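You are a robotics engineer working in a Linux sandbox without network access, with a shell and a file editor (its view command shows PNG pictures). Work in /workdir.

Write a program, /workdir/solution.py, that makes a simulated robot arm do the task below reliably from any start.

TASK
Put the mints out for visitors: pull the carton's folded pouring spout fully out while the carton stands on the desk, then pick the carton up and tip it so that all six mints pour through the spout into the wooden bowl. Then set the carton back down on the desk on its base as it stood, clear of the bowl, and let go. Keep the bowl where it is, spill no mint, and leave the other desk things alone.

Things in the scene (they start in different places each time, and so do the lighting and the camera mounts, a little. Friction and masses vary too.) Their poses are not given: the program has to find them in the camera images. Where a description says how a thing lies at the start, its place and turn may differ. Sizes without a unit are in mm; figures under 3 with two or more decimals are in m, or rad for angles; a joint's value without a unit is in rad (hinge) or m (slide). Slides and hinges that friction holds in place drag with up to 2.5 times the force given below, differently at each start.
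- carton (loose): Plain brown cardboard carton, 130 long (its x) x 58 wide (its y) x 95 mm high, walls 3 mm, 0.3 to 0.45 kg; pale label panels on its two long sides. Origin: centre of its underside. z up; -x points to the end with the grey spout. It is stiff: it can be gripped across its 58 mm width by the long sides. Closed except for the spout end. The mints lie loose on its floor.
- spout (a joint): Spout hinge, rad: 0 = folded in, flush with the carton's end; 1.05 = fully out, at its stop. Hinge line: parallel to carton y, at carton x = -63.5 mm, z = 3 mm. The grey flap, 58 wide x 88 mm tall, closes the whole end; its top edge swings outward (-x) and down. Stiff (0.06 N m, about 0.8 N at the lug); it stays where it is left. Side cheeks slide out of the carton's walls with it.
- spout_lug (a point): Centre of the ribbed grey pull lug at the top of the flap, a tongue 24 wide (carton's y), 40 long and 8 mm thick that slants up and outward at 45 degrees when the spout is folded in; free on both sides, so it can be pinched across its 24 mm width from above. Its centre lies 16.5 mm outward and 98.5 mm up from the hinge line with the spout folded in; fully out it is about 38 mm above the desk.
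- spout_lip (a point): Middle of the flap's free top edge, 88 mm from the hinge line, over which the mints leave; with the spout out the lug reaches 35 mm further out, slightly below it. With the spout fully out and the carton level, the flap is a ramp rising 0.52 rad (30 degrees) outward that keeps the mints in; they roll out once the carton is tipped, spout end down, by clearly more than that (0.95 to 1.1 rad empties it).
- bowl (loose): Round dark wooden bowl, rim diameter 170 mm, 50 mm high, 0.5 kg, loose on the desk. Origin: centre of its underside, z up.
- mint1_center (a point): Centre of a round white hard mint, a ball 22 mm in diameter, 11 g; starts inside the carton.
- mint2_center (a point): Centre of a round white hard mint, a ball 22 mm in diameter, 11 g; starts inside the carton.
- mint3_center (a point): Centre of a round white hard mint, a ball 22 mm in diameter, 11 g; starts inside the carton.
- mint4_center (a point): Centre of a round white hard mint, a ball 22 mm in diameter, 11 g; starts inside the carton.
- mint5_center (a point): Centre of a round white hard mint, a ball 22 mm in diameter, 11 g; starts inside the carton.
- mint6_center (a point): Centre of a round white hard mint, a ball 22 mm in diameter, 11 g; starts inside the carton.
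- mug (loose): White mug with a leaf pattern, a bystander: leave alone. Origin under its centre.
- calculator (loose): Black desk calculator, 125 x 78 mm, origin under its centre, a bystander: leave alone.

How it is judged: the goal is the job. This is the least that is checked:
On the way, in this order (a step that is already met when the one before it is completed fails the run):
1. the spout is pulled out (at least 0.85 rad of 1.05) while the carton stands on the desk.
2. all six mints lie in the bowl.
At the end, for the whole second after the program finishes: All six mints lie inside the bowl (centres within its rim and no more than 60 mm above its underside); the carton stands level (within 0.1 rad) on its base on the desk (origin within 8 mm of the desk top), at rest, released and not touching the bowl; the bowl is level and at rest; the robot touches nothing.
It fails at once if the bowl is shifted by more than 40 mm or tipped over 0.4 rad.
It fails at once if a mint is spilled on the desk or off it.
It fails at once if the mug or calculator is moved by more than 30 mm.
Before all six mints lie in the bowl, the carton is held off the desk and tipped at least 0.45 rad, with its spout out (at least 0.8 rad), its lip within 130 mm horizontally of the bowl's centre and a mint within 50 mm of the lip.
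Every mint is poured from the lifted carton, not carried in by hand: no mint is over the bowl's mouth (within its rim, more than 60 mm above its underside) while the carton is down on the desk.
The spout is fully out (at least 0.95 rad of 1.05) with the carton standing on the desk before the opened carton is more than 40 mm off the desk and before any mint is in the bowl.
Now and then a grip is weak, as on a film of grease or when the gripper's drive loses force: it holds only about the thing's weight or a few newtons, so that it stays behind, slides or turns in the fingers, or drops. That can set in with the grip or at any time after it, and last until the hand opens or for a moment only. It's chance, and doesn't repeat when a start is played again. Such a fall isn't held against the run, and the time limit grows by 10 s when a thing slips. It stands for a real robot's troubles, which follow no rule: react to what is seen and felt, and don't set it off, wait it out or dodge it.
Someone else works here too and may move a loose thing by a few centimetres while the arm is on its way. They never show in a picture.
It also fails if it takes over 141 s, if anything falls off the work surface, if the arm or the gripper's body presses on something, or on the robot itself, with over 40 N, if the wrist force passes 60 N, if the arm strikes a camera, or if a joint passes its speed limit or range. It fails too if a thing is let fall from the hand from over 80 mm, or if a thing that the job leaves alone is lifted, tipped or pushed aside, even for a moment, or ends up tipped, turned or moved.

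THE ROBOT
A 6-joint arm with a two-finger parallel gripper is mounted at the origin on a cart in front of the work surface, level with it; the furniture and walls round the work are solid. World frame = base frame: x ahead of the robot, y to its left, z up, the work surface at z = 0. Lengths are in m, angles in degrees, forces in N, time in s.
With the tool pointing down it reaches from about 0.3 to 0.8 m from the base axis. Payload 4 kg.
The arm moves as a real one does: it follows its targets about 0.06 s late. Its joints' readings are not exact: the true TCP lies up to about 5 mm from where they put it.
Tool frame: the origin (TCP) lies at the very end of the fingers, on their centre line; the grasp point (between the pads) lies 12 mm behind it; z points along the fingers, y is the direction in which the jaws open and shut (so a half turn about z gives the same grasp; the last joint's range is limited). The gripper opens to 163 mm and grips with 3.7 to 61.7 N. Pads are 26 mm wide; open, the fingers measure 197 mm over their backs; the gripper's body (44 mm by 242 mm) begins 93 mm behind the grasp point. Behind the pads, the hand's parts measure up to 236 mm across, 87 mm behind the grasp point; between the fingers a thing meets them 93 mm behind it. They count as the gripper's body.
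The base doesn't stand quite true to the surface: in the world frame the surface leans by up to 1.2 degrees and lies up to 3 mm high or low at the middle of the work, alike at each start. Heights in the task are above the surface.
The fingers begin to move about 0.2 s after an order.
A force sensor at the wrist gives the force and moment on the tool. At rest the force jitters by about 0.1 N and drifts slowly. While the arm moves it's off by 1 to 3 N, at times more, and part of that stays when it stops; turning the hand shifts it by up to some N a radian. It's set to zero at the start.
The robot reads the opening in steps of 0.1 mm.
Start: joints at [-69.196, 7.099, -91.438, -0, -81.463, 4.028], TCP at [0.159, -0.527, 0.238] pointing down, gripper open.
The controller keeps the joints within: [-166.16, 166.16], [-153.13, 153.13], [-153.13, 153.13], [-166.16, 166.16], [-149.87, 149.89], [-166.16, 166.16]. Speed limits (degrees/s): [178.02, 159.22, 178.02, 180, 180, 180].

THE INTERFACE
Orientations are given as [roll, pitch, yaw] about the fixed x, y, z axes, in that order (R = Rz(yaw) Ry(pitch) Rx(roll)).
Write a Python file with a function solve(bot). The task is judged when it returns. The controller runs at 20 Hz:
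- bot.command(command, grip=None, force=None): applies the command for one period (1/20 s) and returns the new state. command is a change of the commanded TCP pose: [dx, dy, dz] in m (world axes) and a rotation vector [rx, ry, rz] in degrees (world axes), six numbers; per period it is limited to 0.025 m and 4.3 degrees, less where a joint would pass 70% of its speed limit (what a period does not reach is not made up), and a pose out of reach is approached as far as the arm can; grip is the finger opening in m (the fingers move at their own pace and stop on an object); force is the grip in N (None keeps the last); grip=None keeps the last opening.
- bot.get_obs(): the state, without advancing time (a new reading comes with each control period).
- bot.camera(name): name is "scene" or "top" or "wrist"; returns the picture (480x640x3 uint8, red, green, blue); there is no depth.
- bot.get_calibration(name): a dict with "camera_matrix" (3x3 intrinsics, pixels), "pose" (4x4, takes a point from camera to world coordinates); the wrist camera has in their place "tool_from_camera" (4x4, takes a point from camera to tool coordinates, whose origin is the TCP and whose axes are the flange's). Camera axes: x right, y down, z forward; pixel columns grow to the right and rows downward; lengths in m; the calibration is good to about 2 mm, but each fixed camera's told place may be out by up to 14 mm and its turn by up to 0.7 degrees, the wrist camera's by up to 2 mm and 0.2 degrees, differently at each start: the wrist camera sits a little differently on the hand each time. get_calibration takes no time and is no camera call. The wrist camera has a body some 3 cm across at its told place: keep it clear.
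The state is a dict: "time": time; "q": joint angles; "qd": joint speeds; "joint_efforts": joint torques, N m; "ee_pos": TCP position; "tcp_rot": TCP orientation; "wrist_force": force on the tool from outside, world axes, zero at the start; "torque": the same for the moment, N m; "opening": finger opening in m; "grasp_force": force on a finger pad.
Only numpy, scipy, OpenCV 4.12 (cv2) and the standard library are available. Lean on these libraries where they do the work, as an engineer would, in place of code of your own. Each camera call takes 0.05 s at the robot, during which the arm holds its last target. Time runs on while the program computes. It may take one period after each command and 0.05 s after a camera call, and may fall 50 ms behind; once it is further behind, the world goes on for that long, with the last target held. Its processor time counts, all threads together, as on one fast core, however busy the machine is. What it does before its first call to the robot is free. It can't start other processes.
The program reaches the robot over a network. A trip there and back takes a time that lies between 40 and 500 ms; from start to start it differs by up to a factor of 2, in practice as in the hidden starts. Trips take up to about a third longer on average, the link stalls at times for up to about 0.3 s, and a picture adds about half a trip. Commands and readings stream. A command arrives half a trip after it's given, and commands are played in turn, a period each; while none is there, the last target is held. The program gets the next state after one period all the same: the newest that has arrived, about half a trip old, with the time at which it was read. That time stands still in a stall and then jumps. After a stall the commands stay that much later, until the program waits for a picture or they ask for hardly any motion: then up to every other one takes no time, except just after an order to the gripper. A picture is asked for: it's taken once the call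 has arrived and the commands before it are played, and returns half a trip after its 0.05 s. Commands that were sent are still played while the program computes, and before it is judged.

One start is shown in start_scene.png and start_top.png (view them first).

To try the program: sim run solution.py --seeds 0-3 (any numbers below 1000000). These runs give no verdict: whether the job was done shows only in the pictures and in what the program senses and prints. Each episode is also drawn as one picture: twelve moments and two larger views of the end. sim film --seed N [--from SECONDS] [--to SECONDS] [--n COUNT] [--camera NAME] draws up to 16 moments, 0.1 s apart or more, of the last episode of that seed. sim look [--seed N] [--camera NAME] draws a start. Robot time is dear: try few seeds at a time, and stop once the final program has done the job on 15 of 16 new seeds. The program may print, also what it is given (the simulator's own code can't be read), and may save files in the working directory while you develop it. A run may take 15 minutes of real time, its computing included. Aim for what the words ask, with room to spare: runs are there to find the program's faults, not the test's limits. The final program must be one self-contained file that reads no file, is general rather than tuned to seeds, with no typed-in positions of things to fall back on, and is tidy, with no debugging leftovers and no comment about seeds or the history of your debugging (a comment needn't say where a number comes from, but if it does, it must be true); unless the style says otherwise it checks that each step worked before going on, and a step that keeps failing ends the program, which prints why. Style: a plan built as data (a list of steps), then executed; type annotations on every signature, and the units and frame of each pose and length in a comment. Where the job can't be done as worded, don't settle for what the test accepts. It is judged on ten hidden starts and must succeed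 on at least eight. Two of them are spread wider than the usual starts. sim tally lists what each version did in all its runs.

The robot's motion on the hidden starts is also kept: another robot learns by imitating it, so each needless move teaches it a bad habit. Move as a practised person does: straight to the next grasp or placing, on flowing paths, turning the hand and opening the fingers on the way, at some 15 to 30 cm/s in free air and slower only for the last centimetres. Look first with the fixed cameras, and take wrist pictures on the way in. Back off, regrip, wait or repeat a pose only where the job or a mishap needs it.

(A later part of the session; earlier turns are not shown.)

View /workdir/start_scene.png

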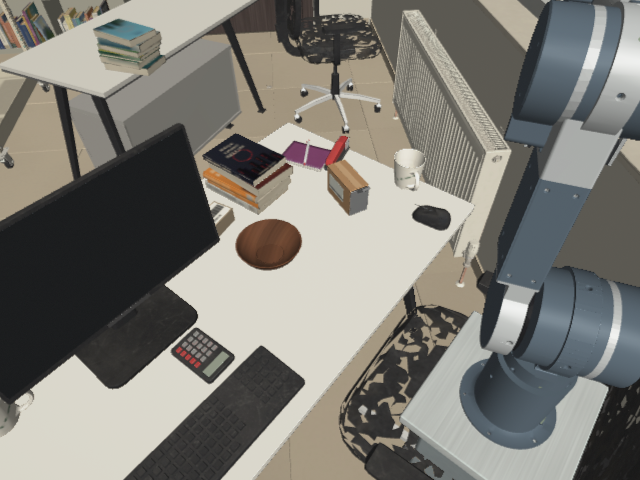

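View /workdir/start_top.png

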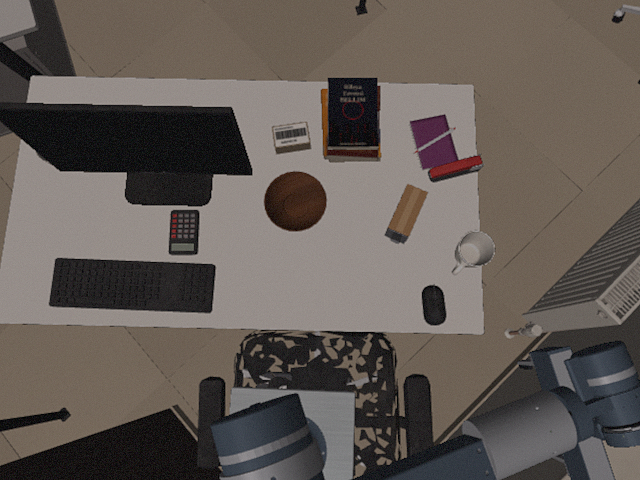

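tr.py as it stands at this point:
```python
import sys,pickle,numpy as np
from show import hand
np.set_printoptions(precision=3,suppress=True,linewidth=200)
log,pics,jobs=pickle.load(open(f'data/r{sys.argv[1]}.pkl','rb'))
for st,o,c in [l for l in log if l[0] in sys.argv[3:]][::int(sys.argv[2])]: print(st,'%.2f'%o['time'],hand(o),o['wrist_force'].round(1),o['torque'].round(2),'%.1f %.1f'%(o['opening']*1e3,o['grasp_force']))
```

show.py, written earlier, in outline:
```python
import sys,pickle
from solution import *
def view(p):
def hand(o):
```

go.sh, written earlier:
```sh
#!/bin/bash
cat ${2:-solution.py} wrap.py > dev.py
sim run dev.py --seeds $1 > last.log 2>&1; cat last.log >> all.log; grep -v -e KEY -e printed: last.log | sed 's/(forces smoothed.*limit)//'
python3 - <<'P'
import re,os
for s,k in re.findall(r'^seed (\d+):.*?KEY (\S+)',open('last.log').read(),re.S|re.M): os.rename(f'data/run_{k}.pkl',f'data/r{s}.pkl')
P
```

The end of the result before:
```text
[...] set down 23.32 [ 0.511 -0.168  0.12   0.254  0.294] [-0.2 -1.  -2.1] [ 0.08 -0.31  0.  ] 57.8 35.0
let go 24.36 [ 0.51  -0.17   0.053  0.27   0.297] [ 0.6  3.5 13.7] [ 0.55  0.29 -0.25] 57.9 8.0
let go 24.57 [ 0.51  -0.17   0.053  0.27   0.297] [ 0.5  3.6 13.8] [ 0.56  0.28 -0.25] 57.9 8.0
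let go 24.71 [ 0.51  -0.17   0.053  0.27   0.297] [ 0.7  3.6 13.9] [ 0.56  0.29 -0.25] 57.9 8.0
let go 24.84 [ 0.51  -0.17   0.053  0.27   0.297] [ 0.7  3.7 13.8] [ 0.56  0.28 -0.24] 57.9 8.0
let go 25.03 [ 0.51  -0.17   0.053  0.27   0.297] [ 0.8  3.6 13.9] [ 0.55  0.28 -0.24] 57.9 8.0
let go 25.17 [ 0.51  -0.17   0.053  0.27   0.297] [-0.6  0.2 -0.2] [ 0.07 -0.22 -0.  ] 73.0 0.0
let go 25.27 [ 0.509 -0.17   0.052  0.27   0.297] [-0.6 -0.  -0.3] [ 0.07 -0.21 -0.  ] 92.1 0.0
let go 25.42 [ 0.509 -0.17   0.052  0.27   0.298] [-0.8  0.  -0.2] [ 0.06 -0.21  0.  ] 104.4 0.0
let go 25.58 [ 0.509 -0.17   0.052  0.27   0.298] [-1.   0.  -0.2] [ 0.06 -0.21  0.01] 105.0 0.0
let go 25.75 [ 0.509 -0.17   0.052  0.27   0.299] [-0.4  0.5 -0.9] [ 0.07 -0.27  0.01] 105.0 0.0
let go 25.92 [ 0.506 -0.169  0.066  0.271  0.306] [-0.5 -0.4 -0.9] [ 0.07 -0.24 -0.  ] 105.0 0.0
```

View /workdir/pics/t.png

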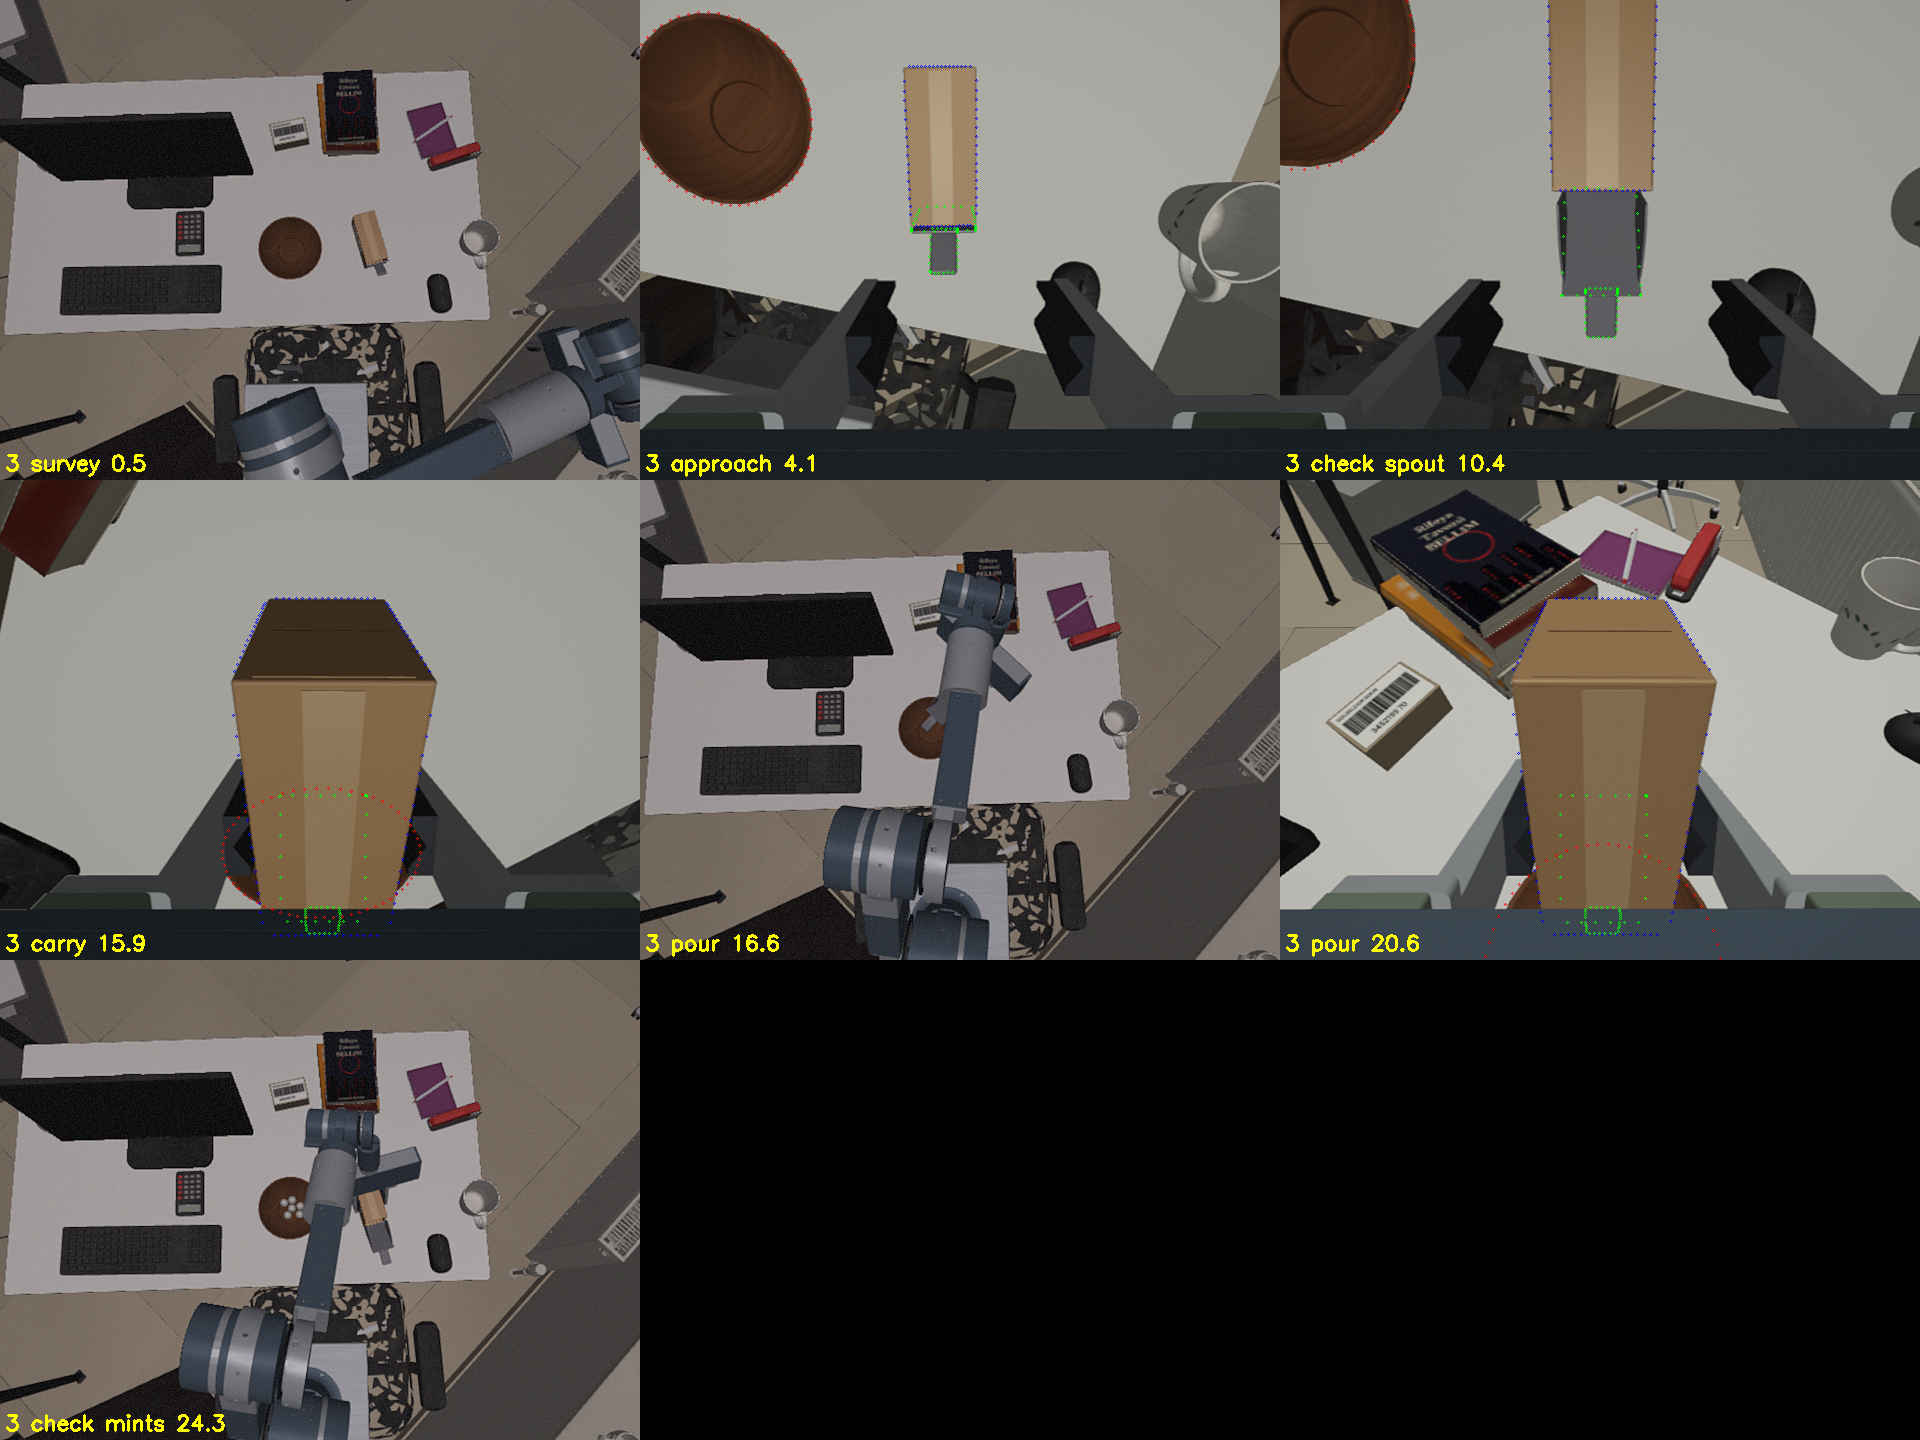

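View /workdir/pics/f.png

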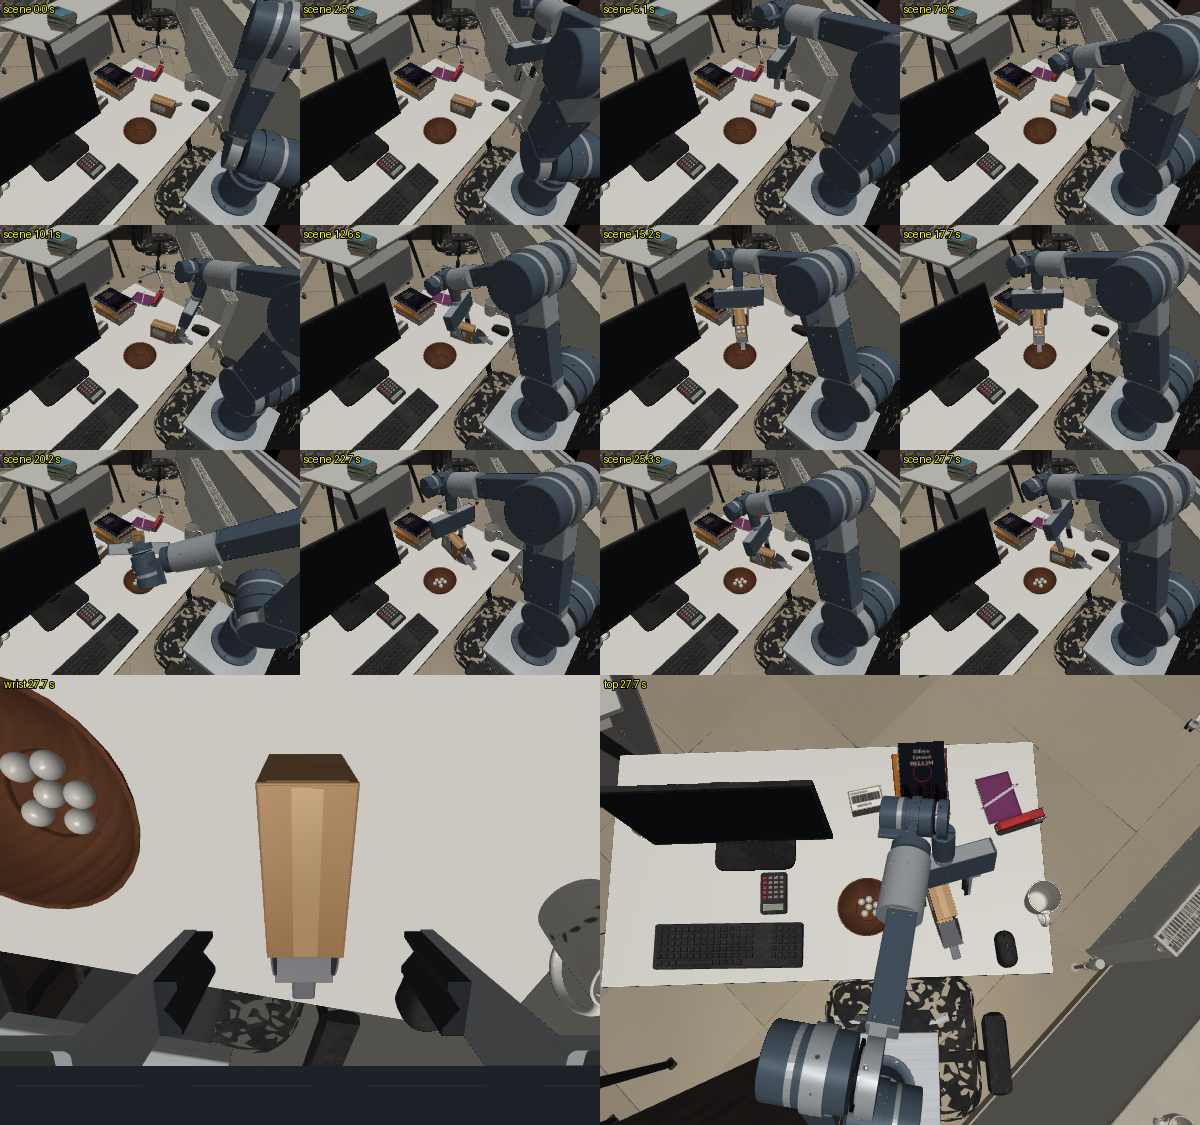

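```bash
cd /workdir; cat > ends.py <<'E'
import re,cv2,numpy as np
ims=[]
for s,f in re.findall(r'seed (\d+) drawn, picture: (\S+)',open('last.log').read()):
    im=cv2.imread(f);a=np.hstack([cv2.resize(im[675:,:600],(400,300)),im[725:1025,760:1100],cv2.resize(im[500:650,980:1130],(300,300))]);cv2.putText(a,s,(5,290),0,1,(0,255,255),2);ims.append(a)
if len(ims)%2: ims.append(ims[0]*0)
cv2.imwrite('pics/f.png',np.vstack([np.hstack(ims[i:i+2]) for i in range(0,len(ims),2)]))
E
./go.sh 0,1,6,8,9,13,18,20; python3 ends.py
```

View /workdir/pics/f.png

```text
seed 0: ran (29.61 s, 0.27 s of it while the program computed)
  peaks : {'wrist_N': 6.63, 'joint_speed': 0.55}
    [0.7 survey F0] carton=[ 0.5955  0.0124  0.     -0.5016  0.    ] bowl=[ 0.5445 -0.2572  0.      0.      0.    ] bowl_from_top=[ 0.5445 -0.2572  0.      0.      0.    ] spout=0.0 pour_yaw=0.0 poured=False
    [4.8 approach F4] carton=[ 0.5838  0.0195 -0.0063 -0.4816 -0.002 ] bowl=[ 0.5377 -0.2524 -0.0063  0.      0.    ] top_error=[-0.0116  0.0071 -0.0063  0.     -0.    ] spout=0.09
    [9.2 pull spout F10] 
    [11.1 check spout F5] carton=[ 0.5828  0.0208 -0.0054 -0.4754 -0.0023] spout=1.02
    [13.6 grip carton F4] grip=[-0.012  0.     0.058  0.     0.   ] pour_yaw=0.8746
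    [16.9 carry F8] grip=[-0.0096  0.      0.0567  0.      0.0037]
    [21.9 pour F9] grip=[-0.01    0.      0.0575  0.     -0.0013]
    [25.0 set down F10] 
    count 6
    [26.0 check mints F0] poured=True
    [27.7 let go F3] 
seed 1: ran (28.23 s, 0.68 s of it while the program computed)
  peaks : {'wrist_N': 14.97, 'joint_speed': 0.42}
    [0.6 survey F0] carton=[ 0.5101 -0.1751  0.      0.165   0.    ] bowl=[0.6367 0.0653 0.     0.     0.    ] bowl_from_top=[0.6367 0.0653 0.     0.     0.    ] spout=0.0 pour_yaw=0.0 poured=False
    [4.0 approach F4] carton=[ 0.5196 -0.1869 -0.0067  0.1823 -0.0001] bowl=[ 0.643   0.0589 -0.0067  0.      0.    ] top_error=[ 0.0094 -0.0117 -0.0067  0.     -0.    ] spout=0.09
    [8.1 pull spout F7] 
    [9.9 check spout F3] carton=[ 0.5186 -0.1866 -0.0045  0.1787  0.0001] spout=1.05
    [12.4 grip carton F5] grip=[-0.012  0.     0.058  0.     0.5  ] pour_yaw=-1.3213
    [15.8 carry F8] grip=[-0.0095 -0.      0.0563  0.      0.5046]
    [20.9 pour F7] grip=[-0.0119 -0.      0.052   0.      0.4737]
    [24.1 set down F7] 
    count 6
    [24.9 check mints F0] poured=True
    [26.5 let go F15] 
seed 6: ran (29.48 s, 0.3 s of it while the program computed)
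  peaks : {'wrist_N': 14.07, 'joint_speed': 0.51}
    [0.7 survey F0] carton=[0.5396 0.1056 0.     0.1065 0.    ] bowl=[ 0.583  -0.1368  0.      0.      0.    ] bowl_from_top=[ 0.583  -0.1368  0.      0.      0.    ] spout=0.0 pour_yaw=0.0 poured=False
    [5.2 approach F4] carton=[ 0.5386  0.1134 -0.003   0.0957 -0.0004] bowl=[ 0.5834 -0.1302 -0.003   0.      0.    ] top_error=[-0.0009  0.0078 -0.003  -0.     -0.    ]
    [9.5 pull spout F6] 
    [11.4 check spout F5] carton=[ 0.5376  0.1115 -0.0048  0.0955 -0.001 ] spout=1.03
    [13.7 grip carton F5] grip=[-0.012  0.     0.058  0.     0.   ] pour_yaw=1.4455
    [17.0 carry F7] grip=[-0.0104  0.      0.0586  0.      0.0055]
    [22.2 pour F7] grip=[-0.0111  0.      0.0582  0.     -0.0061]
    [25.2 set down F7] 
    count 6
    [26.0 check mints F0] poured=True
    [27.6 let go F15] 
seed 8: ran (30.92 s, 0.28 s of it while the program computed)
  peaks : {'wrist_N': 6.97, 'joint_speed': 0.44}
    [0.8 survey F0] carton=[0.4977 0.1558 0.     0.6234 0.    ] bowl=[ 0.6513 -0.2091  0.      0.      0.    ] bowl_from_top=[ 0.6513 -0.2091  0.      0.      0.    ] spout=0.0 pour_yaw=0.0 poured=False
    [5.4 approach F6] carton=[ 0.4909  0.1679 -0.009   0.6457  0.0165] bowl=[ 0.6504 -0.1981 -0.009   0.      0.    ] top_error=[-0.0068  0.012  -0.009   0.      0.    ] spout=0.04
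    [10.0 pull spout F7] 
    [12.2 check spout F6] carton=[ 0.4908  0.1677 -0.0048  0.643   0.0159] spout=1.0
    [14.7 grip carton F6] grip=[-0.012  0.     0.058  0.     0.3  ] pour_yaw=1.843
    [18.1 carry F9] grip=[-0.0082 -0.      0.0592  0.      0.3164]
    [23.1 pour F8] grip=[-0.0089 -0.      0.0588  0.      0.3097]
    [26.4 set down F9] 
    count 6
    [27.4 check mints F0] poured=True
    [29.0 let go F6] 
seed 9: ran (30.1 s, 0.28 s of it while the program computed)
  peaks : {'wrist_N': 11.52, 'joint_speed': 0.41}
    [0.8 survey F0] carton=[ 0.5843 -0.2428  0.      0.2465  0.    ] bowl=[0.6862 0.0196 0.     0.     0.    ] bowl_from_top=[0.6862 0.0196 0.     0.     0.    ] spout=0.0 pour_yaw=0.0 poured=False
    [4.6 approach F4] carton=[ 0.5703 -0.2418 -0.0046  0.2516 -0.0021] bowl=[ 0.6688  0.0223 -0.0046  0.      0.    ] top_error=[-0.014   0.0011 -0.0046  0.     -0.    ] spout=0.04
    [9.0 pull spout F5] 
    [10.9 check spout F12] carton=[ 0.5713 -0.2416 -0.0028  0.2552 -0.0022] spout=1.07
    [13.6 grip carton F5] grip=[-0.012  0.     0.058  0.     0.5  ] pour_yaw=-1.3948
    [17.2 carry F9] grip=[-0.0089  0.      0.0565  0.      0.5093]
    [22.2 pour F7] grip=[-0.0091  0.      0.0574  0.      0.5059]
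    [25.5 set down F7] 
    count 6
    [26.5 check mints F0] poured=True
    [28.1 let go F8] 
seed 13: ran (29.57 s, 0.25 s of it while the program computed)
  peaks : {'wrist_N': 15.34, 'joint_speed': 0.47}
    [0.7 survey F0] carton=[0.6513 0.0747 0.     0.289  0.    ] bowl=[ 0.5594 -0.2709  0.      0.      0.    ] bowl_from_top=[ 0.5594 -0.2709  0.      0.      0.    ] spout=0.0 pour_yaw=0.0 poured=False
    [5.3 approach F4] carton=[ 0.6283  0.0656  0.0005  0.3059 -0.0001] bowl=[ 0.5403 -0.2735  0.0005  0.      0.    ] top_error=[-0.023  -0.0091  0.0005  0.     -0.    ]
    [9.7 pull spout F5] 
    [11.8 check spout F3] carton=[ 0.6273  0.0654 -0.0054  0.3148  0.0009] spout=1.07
    [14.1 grip carton F4] grip=[-0.012  0.     0.058  0.    -0.1  ] pour_yaw=1.0648
    [17.0 carry F7] grip=[-0.0116  0.      0.0577  0.     -0.0819]
    [22.0 pour F6] grip=[-0.0114  0.      0.0574  0.     -0.0899]
    [24.9 set down F9] 
    count 6
    [26.0 check mints F0] poured=True
    [27.6 let go F15] 
seed 18: ran (30.89 s, 0.23 s of it while the program computed)
  peaks : {'wrist_N': 10.49, 'joint_speed': 0.47}
    [0.8 survey F0] carton=[ 0.4857 -0.2037  0.      0.3285  0.    ] bowl=[0.5651 0.1078 0.     0.     0.    ] bowl_from_top=[0.5651 0.1078 0.     0.     0.    ] spout=0.0 pour_yaw=0.0 poured=False
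    [4.6 approach F3] carton=[ 0.4848 -0.2096 -0.0049  0.3185 -0.0005] bowl=[ 0.5642  0.1019 -0.0049  0.      0.    ] top_error=[-0.0009 -0.0059 -0.0049 -0.     -0.    ] spout=0.09
    [9.0 pull spout F5] 
    [10.9 check spout F2] carton=[ 0.4835 -0.2109 -0.0032  0.3158 -0.0005] spout=1.05
    [13.4 grip carton F4] grip=[-0.012  0.     0.058  0.     0.5  ] pour_yaw=-1.7842
    [17.5 carry F8] grip=[-0.0115  0.      0.0602  0.      0.483 ]
    [22.6 pour F5] grip=[-0.0098  0.      0.0631  0.      0.4879]
    [26.3 set down F9] 
    count 6
    [27.2 check mints F0] poured=True
    [29.0 let go F10] 
seed 20: ran (29.51 s, 0.27 s of it while the program computed)
  peaks : {'wrist_N': 14.07, 'joint_speed': 0.46}
    [0.7 survey F0] carton=[ 0.6444 -0.0461  0.     -0.1185  0.    ] bowl=[ 0.6151 -0.3543  0.      0.      0.    ] bowl_from_top=[ 0.6151 -0.3543  0.      0.      0.    ] spout=0.0 pour_yaw=0.0 poured=False
    [4.8 approach F4] carton=[ 0.6438 -0.0281 -0.0056 -0.108   0.001 ] bowl=[ 0.6152 -0.3359 -0.0056  0.      0.    ] top_error=[-0.0006  0.018  -0.0056  0.      0.    ] spout=0.06
    [9.1 pull spout F6] 
    [11.2 check spout F4] carton=[ 0.6449 -0.0285 -0.0046 -0.1095  0.0009] spout=1.04
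    [13.6 grip carton F10] grip=[-0.012  0.     0.058  0.     0.   ] pour_yaw=1.3905
    [17.0 carry F7] grip=[-0.0098  0.      0.0566  0.      0.0178]
    [21.8 pour F9] grip=[-0.0116  0.      0.057   0.      0.0186]
    [25.0 set down F9] 
    count 6
    [26.0 check mints F0] poured=True
    [27.6 let go F15] 
seed 0 drawn, picture: /workdir/pics/film_37_0.png
seed 1 drawn, picture: /workdir/pics/film_37_1.png
seed 6 drawn, picture: /workdir/pics/film_37_6.png
seed 8 drawn, picture: /workdir/pics/film_37_8.png
seed 9 drawn, picture: /workdir/pics/film_37_9.png
seed 13 drawn, picture: /workdir/pics/film_37_13.png
seed 18 drawn, picture: /workdir/pics/film_37_18.png
seed 20 drawn, picture: /workdir/pics/film_37_20.png
8 run
```

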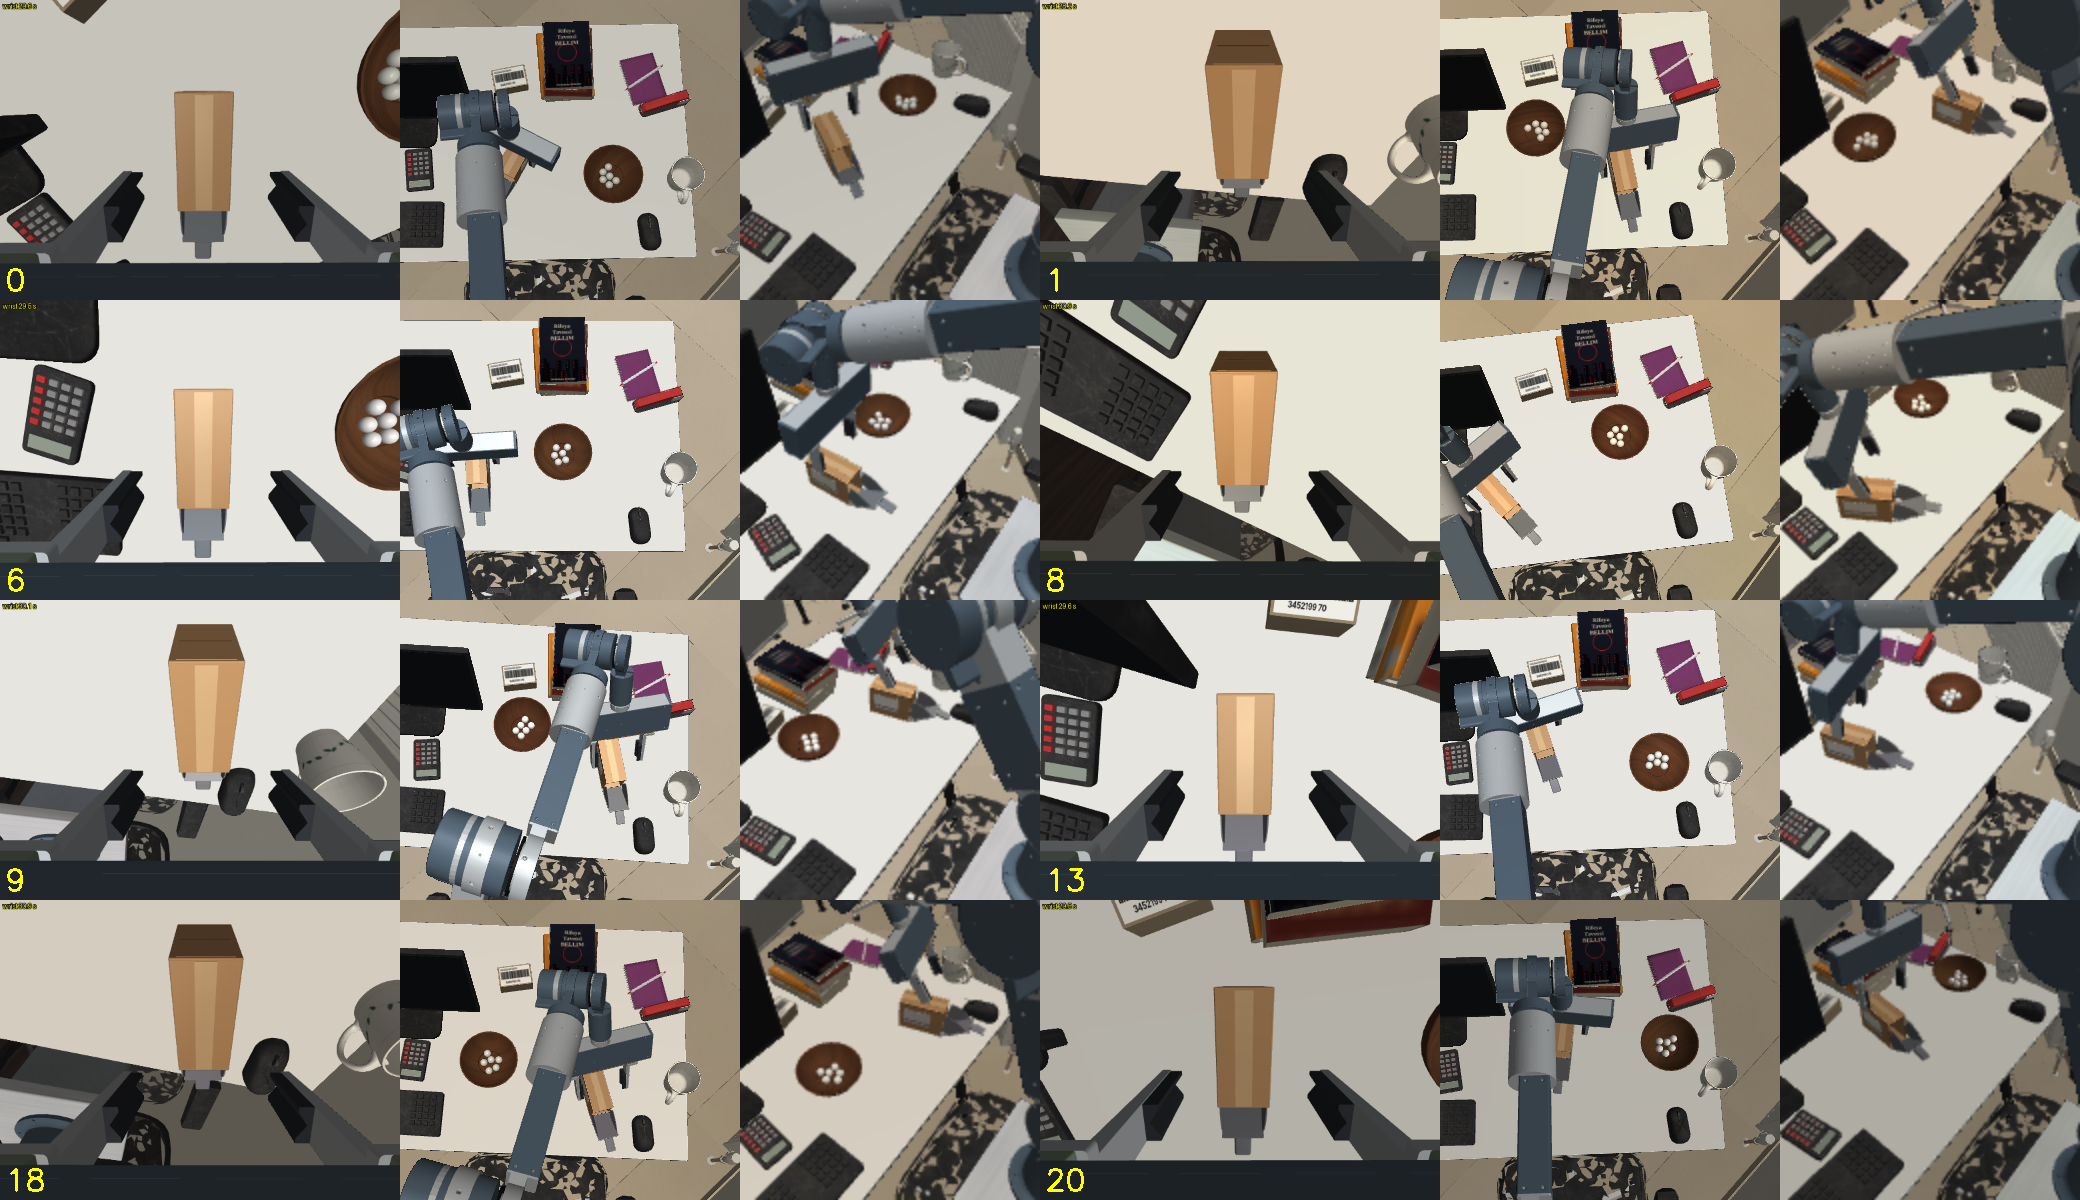

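```bash
cd /workdir; python3 tr.py 9 2 "pull spout" "check spout" | tail -38|head -30; echo; python3 tr.py 8 2 "pull spout" "check spout" | tail -36|head -24; python3 tr.py 20 1 "grip carton" | tail -8
cat > t4.py <<'E'
from show import *
ims=[]
for s in (8,13,0,20):
    log,pics,jobs=pickle.load(open(f'data/r{s}.pkl','rb'))
    for p in pics[1:3]:
        v=view(p);J=jobs[p[5]][1];c=J['carton'];k=3
        im=cv2.resize(p[2][...,::-1],None,fx=k,fy=k,interpolation=cv2.INTER_CUBIC)
        def dots(P,col):
            for q in P: cv2.circle(im,tuple(((q+.5)*k-.5).round().astype(int)),1,col)
        dots(crossings(v,c,carton_outline(v,c))[0],(255,0,0))
        for ce,sz in((FLAP_CENTRE,FLAP_SIZE),(LUG_CENTRE,LUG_SIZE)):
            b=compose(flap_pose(c,J['spout']),ce);dots(crossings(v,b,box_outline(v,b,sz))[0][::2],(0,255,0))
        u=int(v.project(c[:3]+[0,0,.08])[0]);ims.append(im[:350*k,(u-80)*k:(u+80)*k])
cv2.imwrite('pics/t.png',np.vstack([np.hstack(ims[::2]),np.hstack(ims[1::2])]))
E
python3 t4.py
```

View /workdir/pics/t.png

```text
pull spout 6.34 [ 0.485 -0.265  0.11   0.251  0.243] [-1.1  1.5 -0.4] [ 0.02 -0.2  -0.  ] 70.1 0.0
pull spout 6.44 [ 0.485 -0.265  0.105  0.251  0.244] [-1.1  1.1 -0.9] [ 0.03 -0.2  -0.01] 70.1 0.0
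pull spout 6.54 [ 0.484 -0.264  0.101  0.252  0.247] [-0.2  2.2 -1.1] [ 0.04 -0.21 -0.02] 70.1 0.0
pull spout 6.63 [ 0.483 -0.264  0.101  0.252  0.247] [-0.8  1.9 -0.1] [ 0.03 -0.21 -0.01] 70.1 0.0
pull spout 6.73 [ 0.483 -0.264  0.101  0.252  0.248] [-0.8  1.3 -0.3] [ 0.03 -0.2  -0.02] 62.0 0.0
pull spout 6.79 [ 0.483 -0.264  0.101  0.252  0.247] [-0.9  1.5 -0.4] [ 0.03 -0.2  -0.02] 51.8 0.0
pull spout 6.89 [ 0.483 -0.264  0.101  0.252  0.248] [-0.9  1.4 -0.4] [ 0.02 -0.2  -0.01] 32.5 0.0
pull spout 7.03 [ 0.483 -0.264  0.101  0.252  0.247] [-1.   1.6 -0.4] [ 0.06 -0.17  0.01] 23.9 4.5
pull spout 7.13 [ 0.483 -0.264  0.101  0.252  0.247] [-1.1  1.8 -0.5] [ 0.06 -0.17  0.  ] 23.9 4.5
pull spout 7.22 [ 0.483 -0.264  0.101  0.252  0.247] [-1.   1.4 -0.3] [ 0.06 -0.16  0.  ] 23.9 4.5
pull spout 7.32 [ 0.483 -0.264  0.101  0.252  0.247] [-1.1  1.7 -0.5] [ 0.06 -0.17  0.01] 23.9 4.5
pull spout 7.46 [ 0.483 -0.264  0.101  0.252  0.247] [-1.   1.7 -0.3] [ 0.05 -0.17  0.01] 23.9 4.5
pull spout 7.56 [ 0.483 -0.264  0.101  0.252  0.247] [-1.1  1.5 -0.3] [ 0.06 -0.17  0.  ] 23.9 4.5
pull spout 7.65 [ 0.483 -0.264  0.101  0.252  0.247] [-2.3  1.4 -1.2] [ 0.07  0.01 -0.  ] 23.9 4.5
pull spout 7.75 [ 0.483 -0.264  0.101  0.253  0.244] [0.2 2.2 1.6] [ 0.13 -0.29 -0.05] 23.9 4.5
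pull spout 7.81 [ 0.48  -0.265  0.1    0.255  0.243] [2.3 2.1 1.3] [ 0.12 -0.52 -0.01] 23.9 4.5
pull spout 7.91 [ 0.468 -0.268  0.095  0.255  0.243] [0.9 1.1 0.3] [-0.01 -0.53  0.01] 23.9 4.5
pull spout 8.05 [ 0.447 -0.273  0.083  0.254  0.243] [2.2 1.7 0.1] [-0.04 -0.53 -0.02] 23.9 4.5
pull spout 8.15 [ 0.435 -0.276  0.072  0.253  0.243] [0.1 1.8 1.5] [ 0.03 -0.18 -0.06] 23.9 4.5
pull spout 8.20 [ 0.43  -0.278  0.066  0.253  0.244] [0.4 0.2 1.5] [ 0.01 -0.08 -0.06] 23.9 4.5
pull spout 8.29 [ 0.422 -0.28   0.055  0.253  0.243] [-0.9  0.4  2.1] [ 0.02 -0.25 -0.05] 23.9 4.5
pull spout 8.39 [ 0.417 -0.281  0.046  0.252  0.244] [-1.2  0.8 -0.1] [-0.03 -0.19 -0.03] 23.9 4.5
pull spout 8.55 [ 0.414 -0.283  0.037  0.252  0.246] [-3.6  0.6  3. ] [0.01 0.4  0.01] 23.9 4.5
pull spout 8.62 [ 0.413 -0.283  0.034  0.252  0.246] [-3.1  1.6  2. ] [0.02 0.27 0.02] 23.9 4.5
pull spout 8.72 [ 0.412 -0.283  0.031  0.252  0.246] [-1.2  1.7  1.5] [-0.01 -0.11  0.03] 23.9 4.5
pull spout 8.86 [ 0.411 -0.283  0.029  0.252  0.246] [-0.   1.3  0.5] [ 0.02 -0.29  0.02] 23.9 4.5
pull spout 8.96 [ 0.411 -0.283  0.029  0.252  0.246] [-0.7  1.4 -0.3] [ 0.03 -0.2  -0.01] 29.4 0.0
check spout 9.04 [ 0.411 -0.283  0.029  0.252  0.246] [-0.7  1.2 -0.5] [ 0.05 -0.2  -0.01] 43.8 0.0
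check spout 9.14 [ 0.411 -0.283  0.029  0.252  0.246] [-0.8  1.5 -0.1] [ 0.04 -0.2  -0.02] 63.0 0.0
check spout 9.22 [ 0.411 -0.283  0.029  0.252  0.246] [-0.7  1.4 -0.1] [ 0.04 -0.2  -0.01] 79.5 0.0

pull spout 7.58 [0.421 0.114 0.098 0.645 0.241] [ 3.5  1.9 -0.6] [ 0.11 -0.14 -0.03] 70.1 0.0
pull spout 7.63 [0.421 0.114 0.098 0.645 0.241] [ 3.8  1.8 -0.3] [ 0.11 -0.15 -0.03] 70.1 0.0
pull spout 7.73 [0.421 0.114 0.098 0.645 0.241] [ 3.5  1.8 -0.1] [ 0.11 -0.14 -0.03] 64.6 0.0
pull spout 7.84 [0.421 0.115 0.098 0.646 0.241] [ 3.5  1.8 -0.2] [ 0.11 -0.14 -0.03] 45.5 0.0
pull spout 7.94 [0.421 0.115 0.098 0.646 0.241] [ 3.6  1.7 -0.3] [ 0.11 -0.15 -0.03] 26.0 0.0
pull spout 7.99 [0.421 0.115 0.098 0.646 0.241] [ 4.2  1.6 -1. ] [ 0.03 -0.24 -0.08] 24.2 4.5
pull spout 8.09 [0.421 0.115 0.098 0.646 0.241] [ 4.3  1.2 -1. ] [ 0.05 -0.26 -0.08] 24.2 4.5
pull spout 8.19 [0.421 0.115 0.098 0.646 0.241] [ 4.1  1.2 -1. ] [ 0.04 -0.27 -0.08] 24.2 4.5
pull spout 8.33 [0.421 0.115 0.098 0.646 0.241] [ 4.2  1.3 -0.6] [ 0.04 -0.26 -0.08] 24.2 4.5
pull spout 8.45 [0.421 0.115 0.098 0.646 0.241] [ 3.9  1.6 -0.9] [ 0.04 -0.26 -0.08] 24.2 4.5
pull spout 8.55 [0.421 0.115 0.098 0.646 0.241] [ 3.7  1.2 -1.8] [ 0.02 -0.22 -0.08] 24.2 4.5
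pull spout 8.67 [0.421 0.115 0.099 0.645 0.24 ] [ 4.5  1.5 -2.6] [ 0.1  -0.31 -0.08] 24.2 4.5
pull spout 8.77 [0.419 0.114 0.098 0.648 0.237] [5.5 1.9 0.5] [-0.03 -0.46  0.02] 24.2 4.5
pull spout 8.81 [0.416 0.112 0.097 0.649 0.237] [6.7 2.9 1. ] [-0.02 -0.67 -0.01] 24.2 4.5
pull spout 8.89 [0.409 0.107 0.094 0.65  0.236] [6.9 2.1 1.6] [ 0.02 -0.49 -0.05] 24.2 4.5
pull spout 8.99 [0.397 0.098 0.087 0.649 0.236] [ 6.2  1.8 -0.9] [ 0.15 -0.64 -0.05] 24.2 4.5
pull spout 9.18 [0.379 0.084 0.07  0.649 0.236] [1.9 0.1 3. ] [-0.12  0.06 -0.11] 24.1 4.5
pull spout 9.23 [0.374 0.08  0.062 0.649 0.237] [2.2 1.  1.5] [-0.15  0.01 -0.1 ] 24.1 4.5
pull spout 9.33 [0.367 0.075 0.05  0.648 0.237] [3.6 1.6 0.8] [-0.03 -0.23 -0.09] 24.1 4.5
pull spout 9.47 [0.363 0.072 0.04  0.647 0.239] [0.7 0.6 1.5] [-0.33  0.33 -0.1 ] 24.1 4.5
pull spout 9.55 [0.363 0.071 0.037 0.647 0.239] [0.6 0.4 2.3] [-0.31  0.3  -0.07] 23.9 4.5
pull spout 9.63 [0.362 0.07  0.033 0.646 0.238] [2.1 0.3 2. ] [-0.16  0.15 -0.07] 23.9 4.5
pull spout 9.63 [0.362 0.07  0.033 0.646 0.238] [2.1 0.3 2. ] [-0.16  0.15 -0.07] 23.9 4.5
pull spout 9.73 [0.361 0.069 0.029 0.646 0.239] [4.4 1.2 0.9] [ 0.05 -0.31 -0.02] 23.9 4.5
grip carton 13.19 [ 0.633 -0.028  0.055 -0.109 -0.001] [-2.  -1.9 -0.6] [-0.02  0.05 -0.01] 105.0 0.0
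grip carton 13.24 [ 0.633 -0.028  0.054 -0.109 -0.   ] [-1.5 -1.8 -0.2] [-0.02  0.03 -0.02] 105.0 0.0
grip carton 13.29 [ 0.633 -0.028  0.054 -0.109 -0.   ] [-1.6 -1.8 -0.2] [-0.03  0.04 -0.02] 104.3 0.0
grip carton 13.39 [ 0.633 -0.028  0.054 -0.109 -0.001] [-1.6 -1.8 -0.1] [-0.02  0.02 -0.02] 89.9 0.0
grip carton 13.44 [ 0.633 -0.028  0.054 -0.109 -0.001] [-1.5 -1.6 -0.1] [-0.02  0.02 -0.02] 80.5 0.0
grip carton 13.49 [ 0.633 -0.028  0.054 -0.109 -0.001] [-1.7 -1.6  0.1] [-0.02  0.03 -0.02] 70.8 0.0
grip carton 13.56 [ 0.633 -0.028  0.054 -0.109 -0.001] [-2.8 -9.7  2.2] [-1.43  0.25 -0.04] 57.9 13.4
grip carton 13.61 [ 0.633 -0.028  0.054 -0.109 -0.001] [-1.8 -1.5  0.4] [-0.04  0.03 -0.03] 57.8 35.0
```

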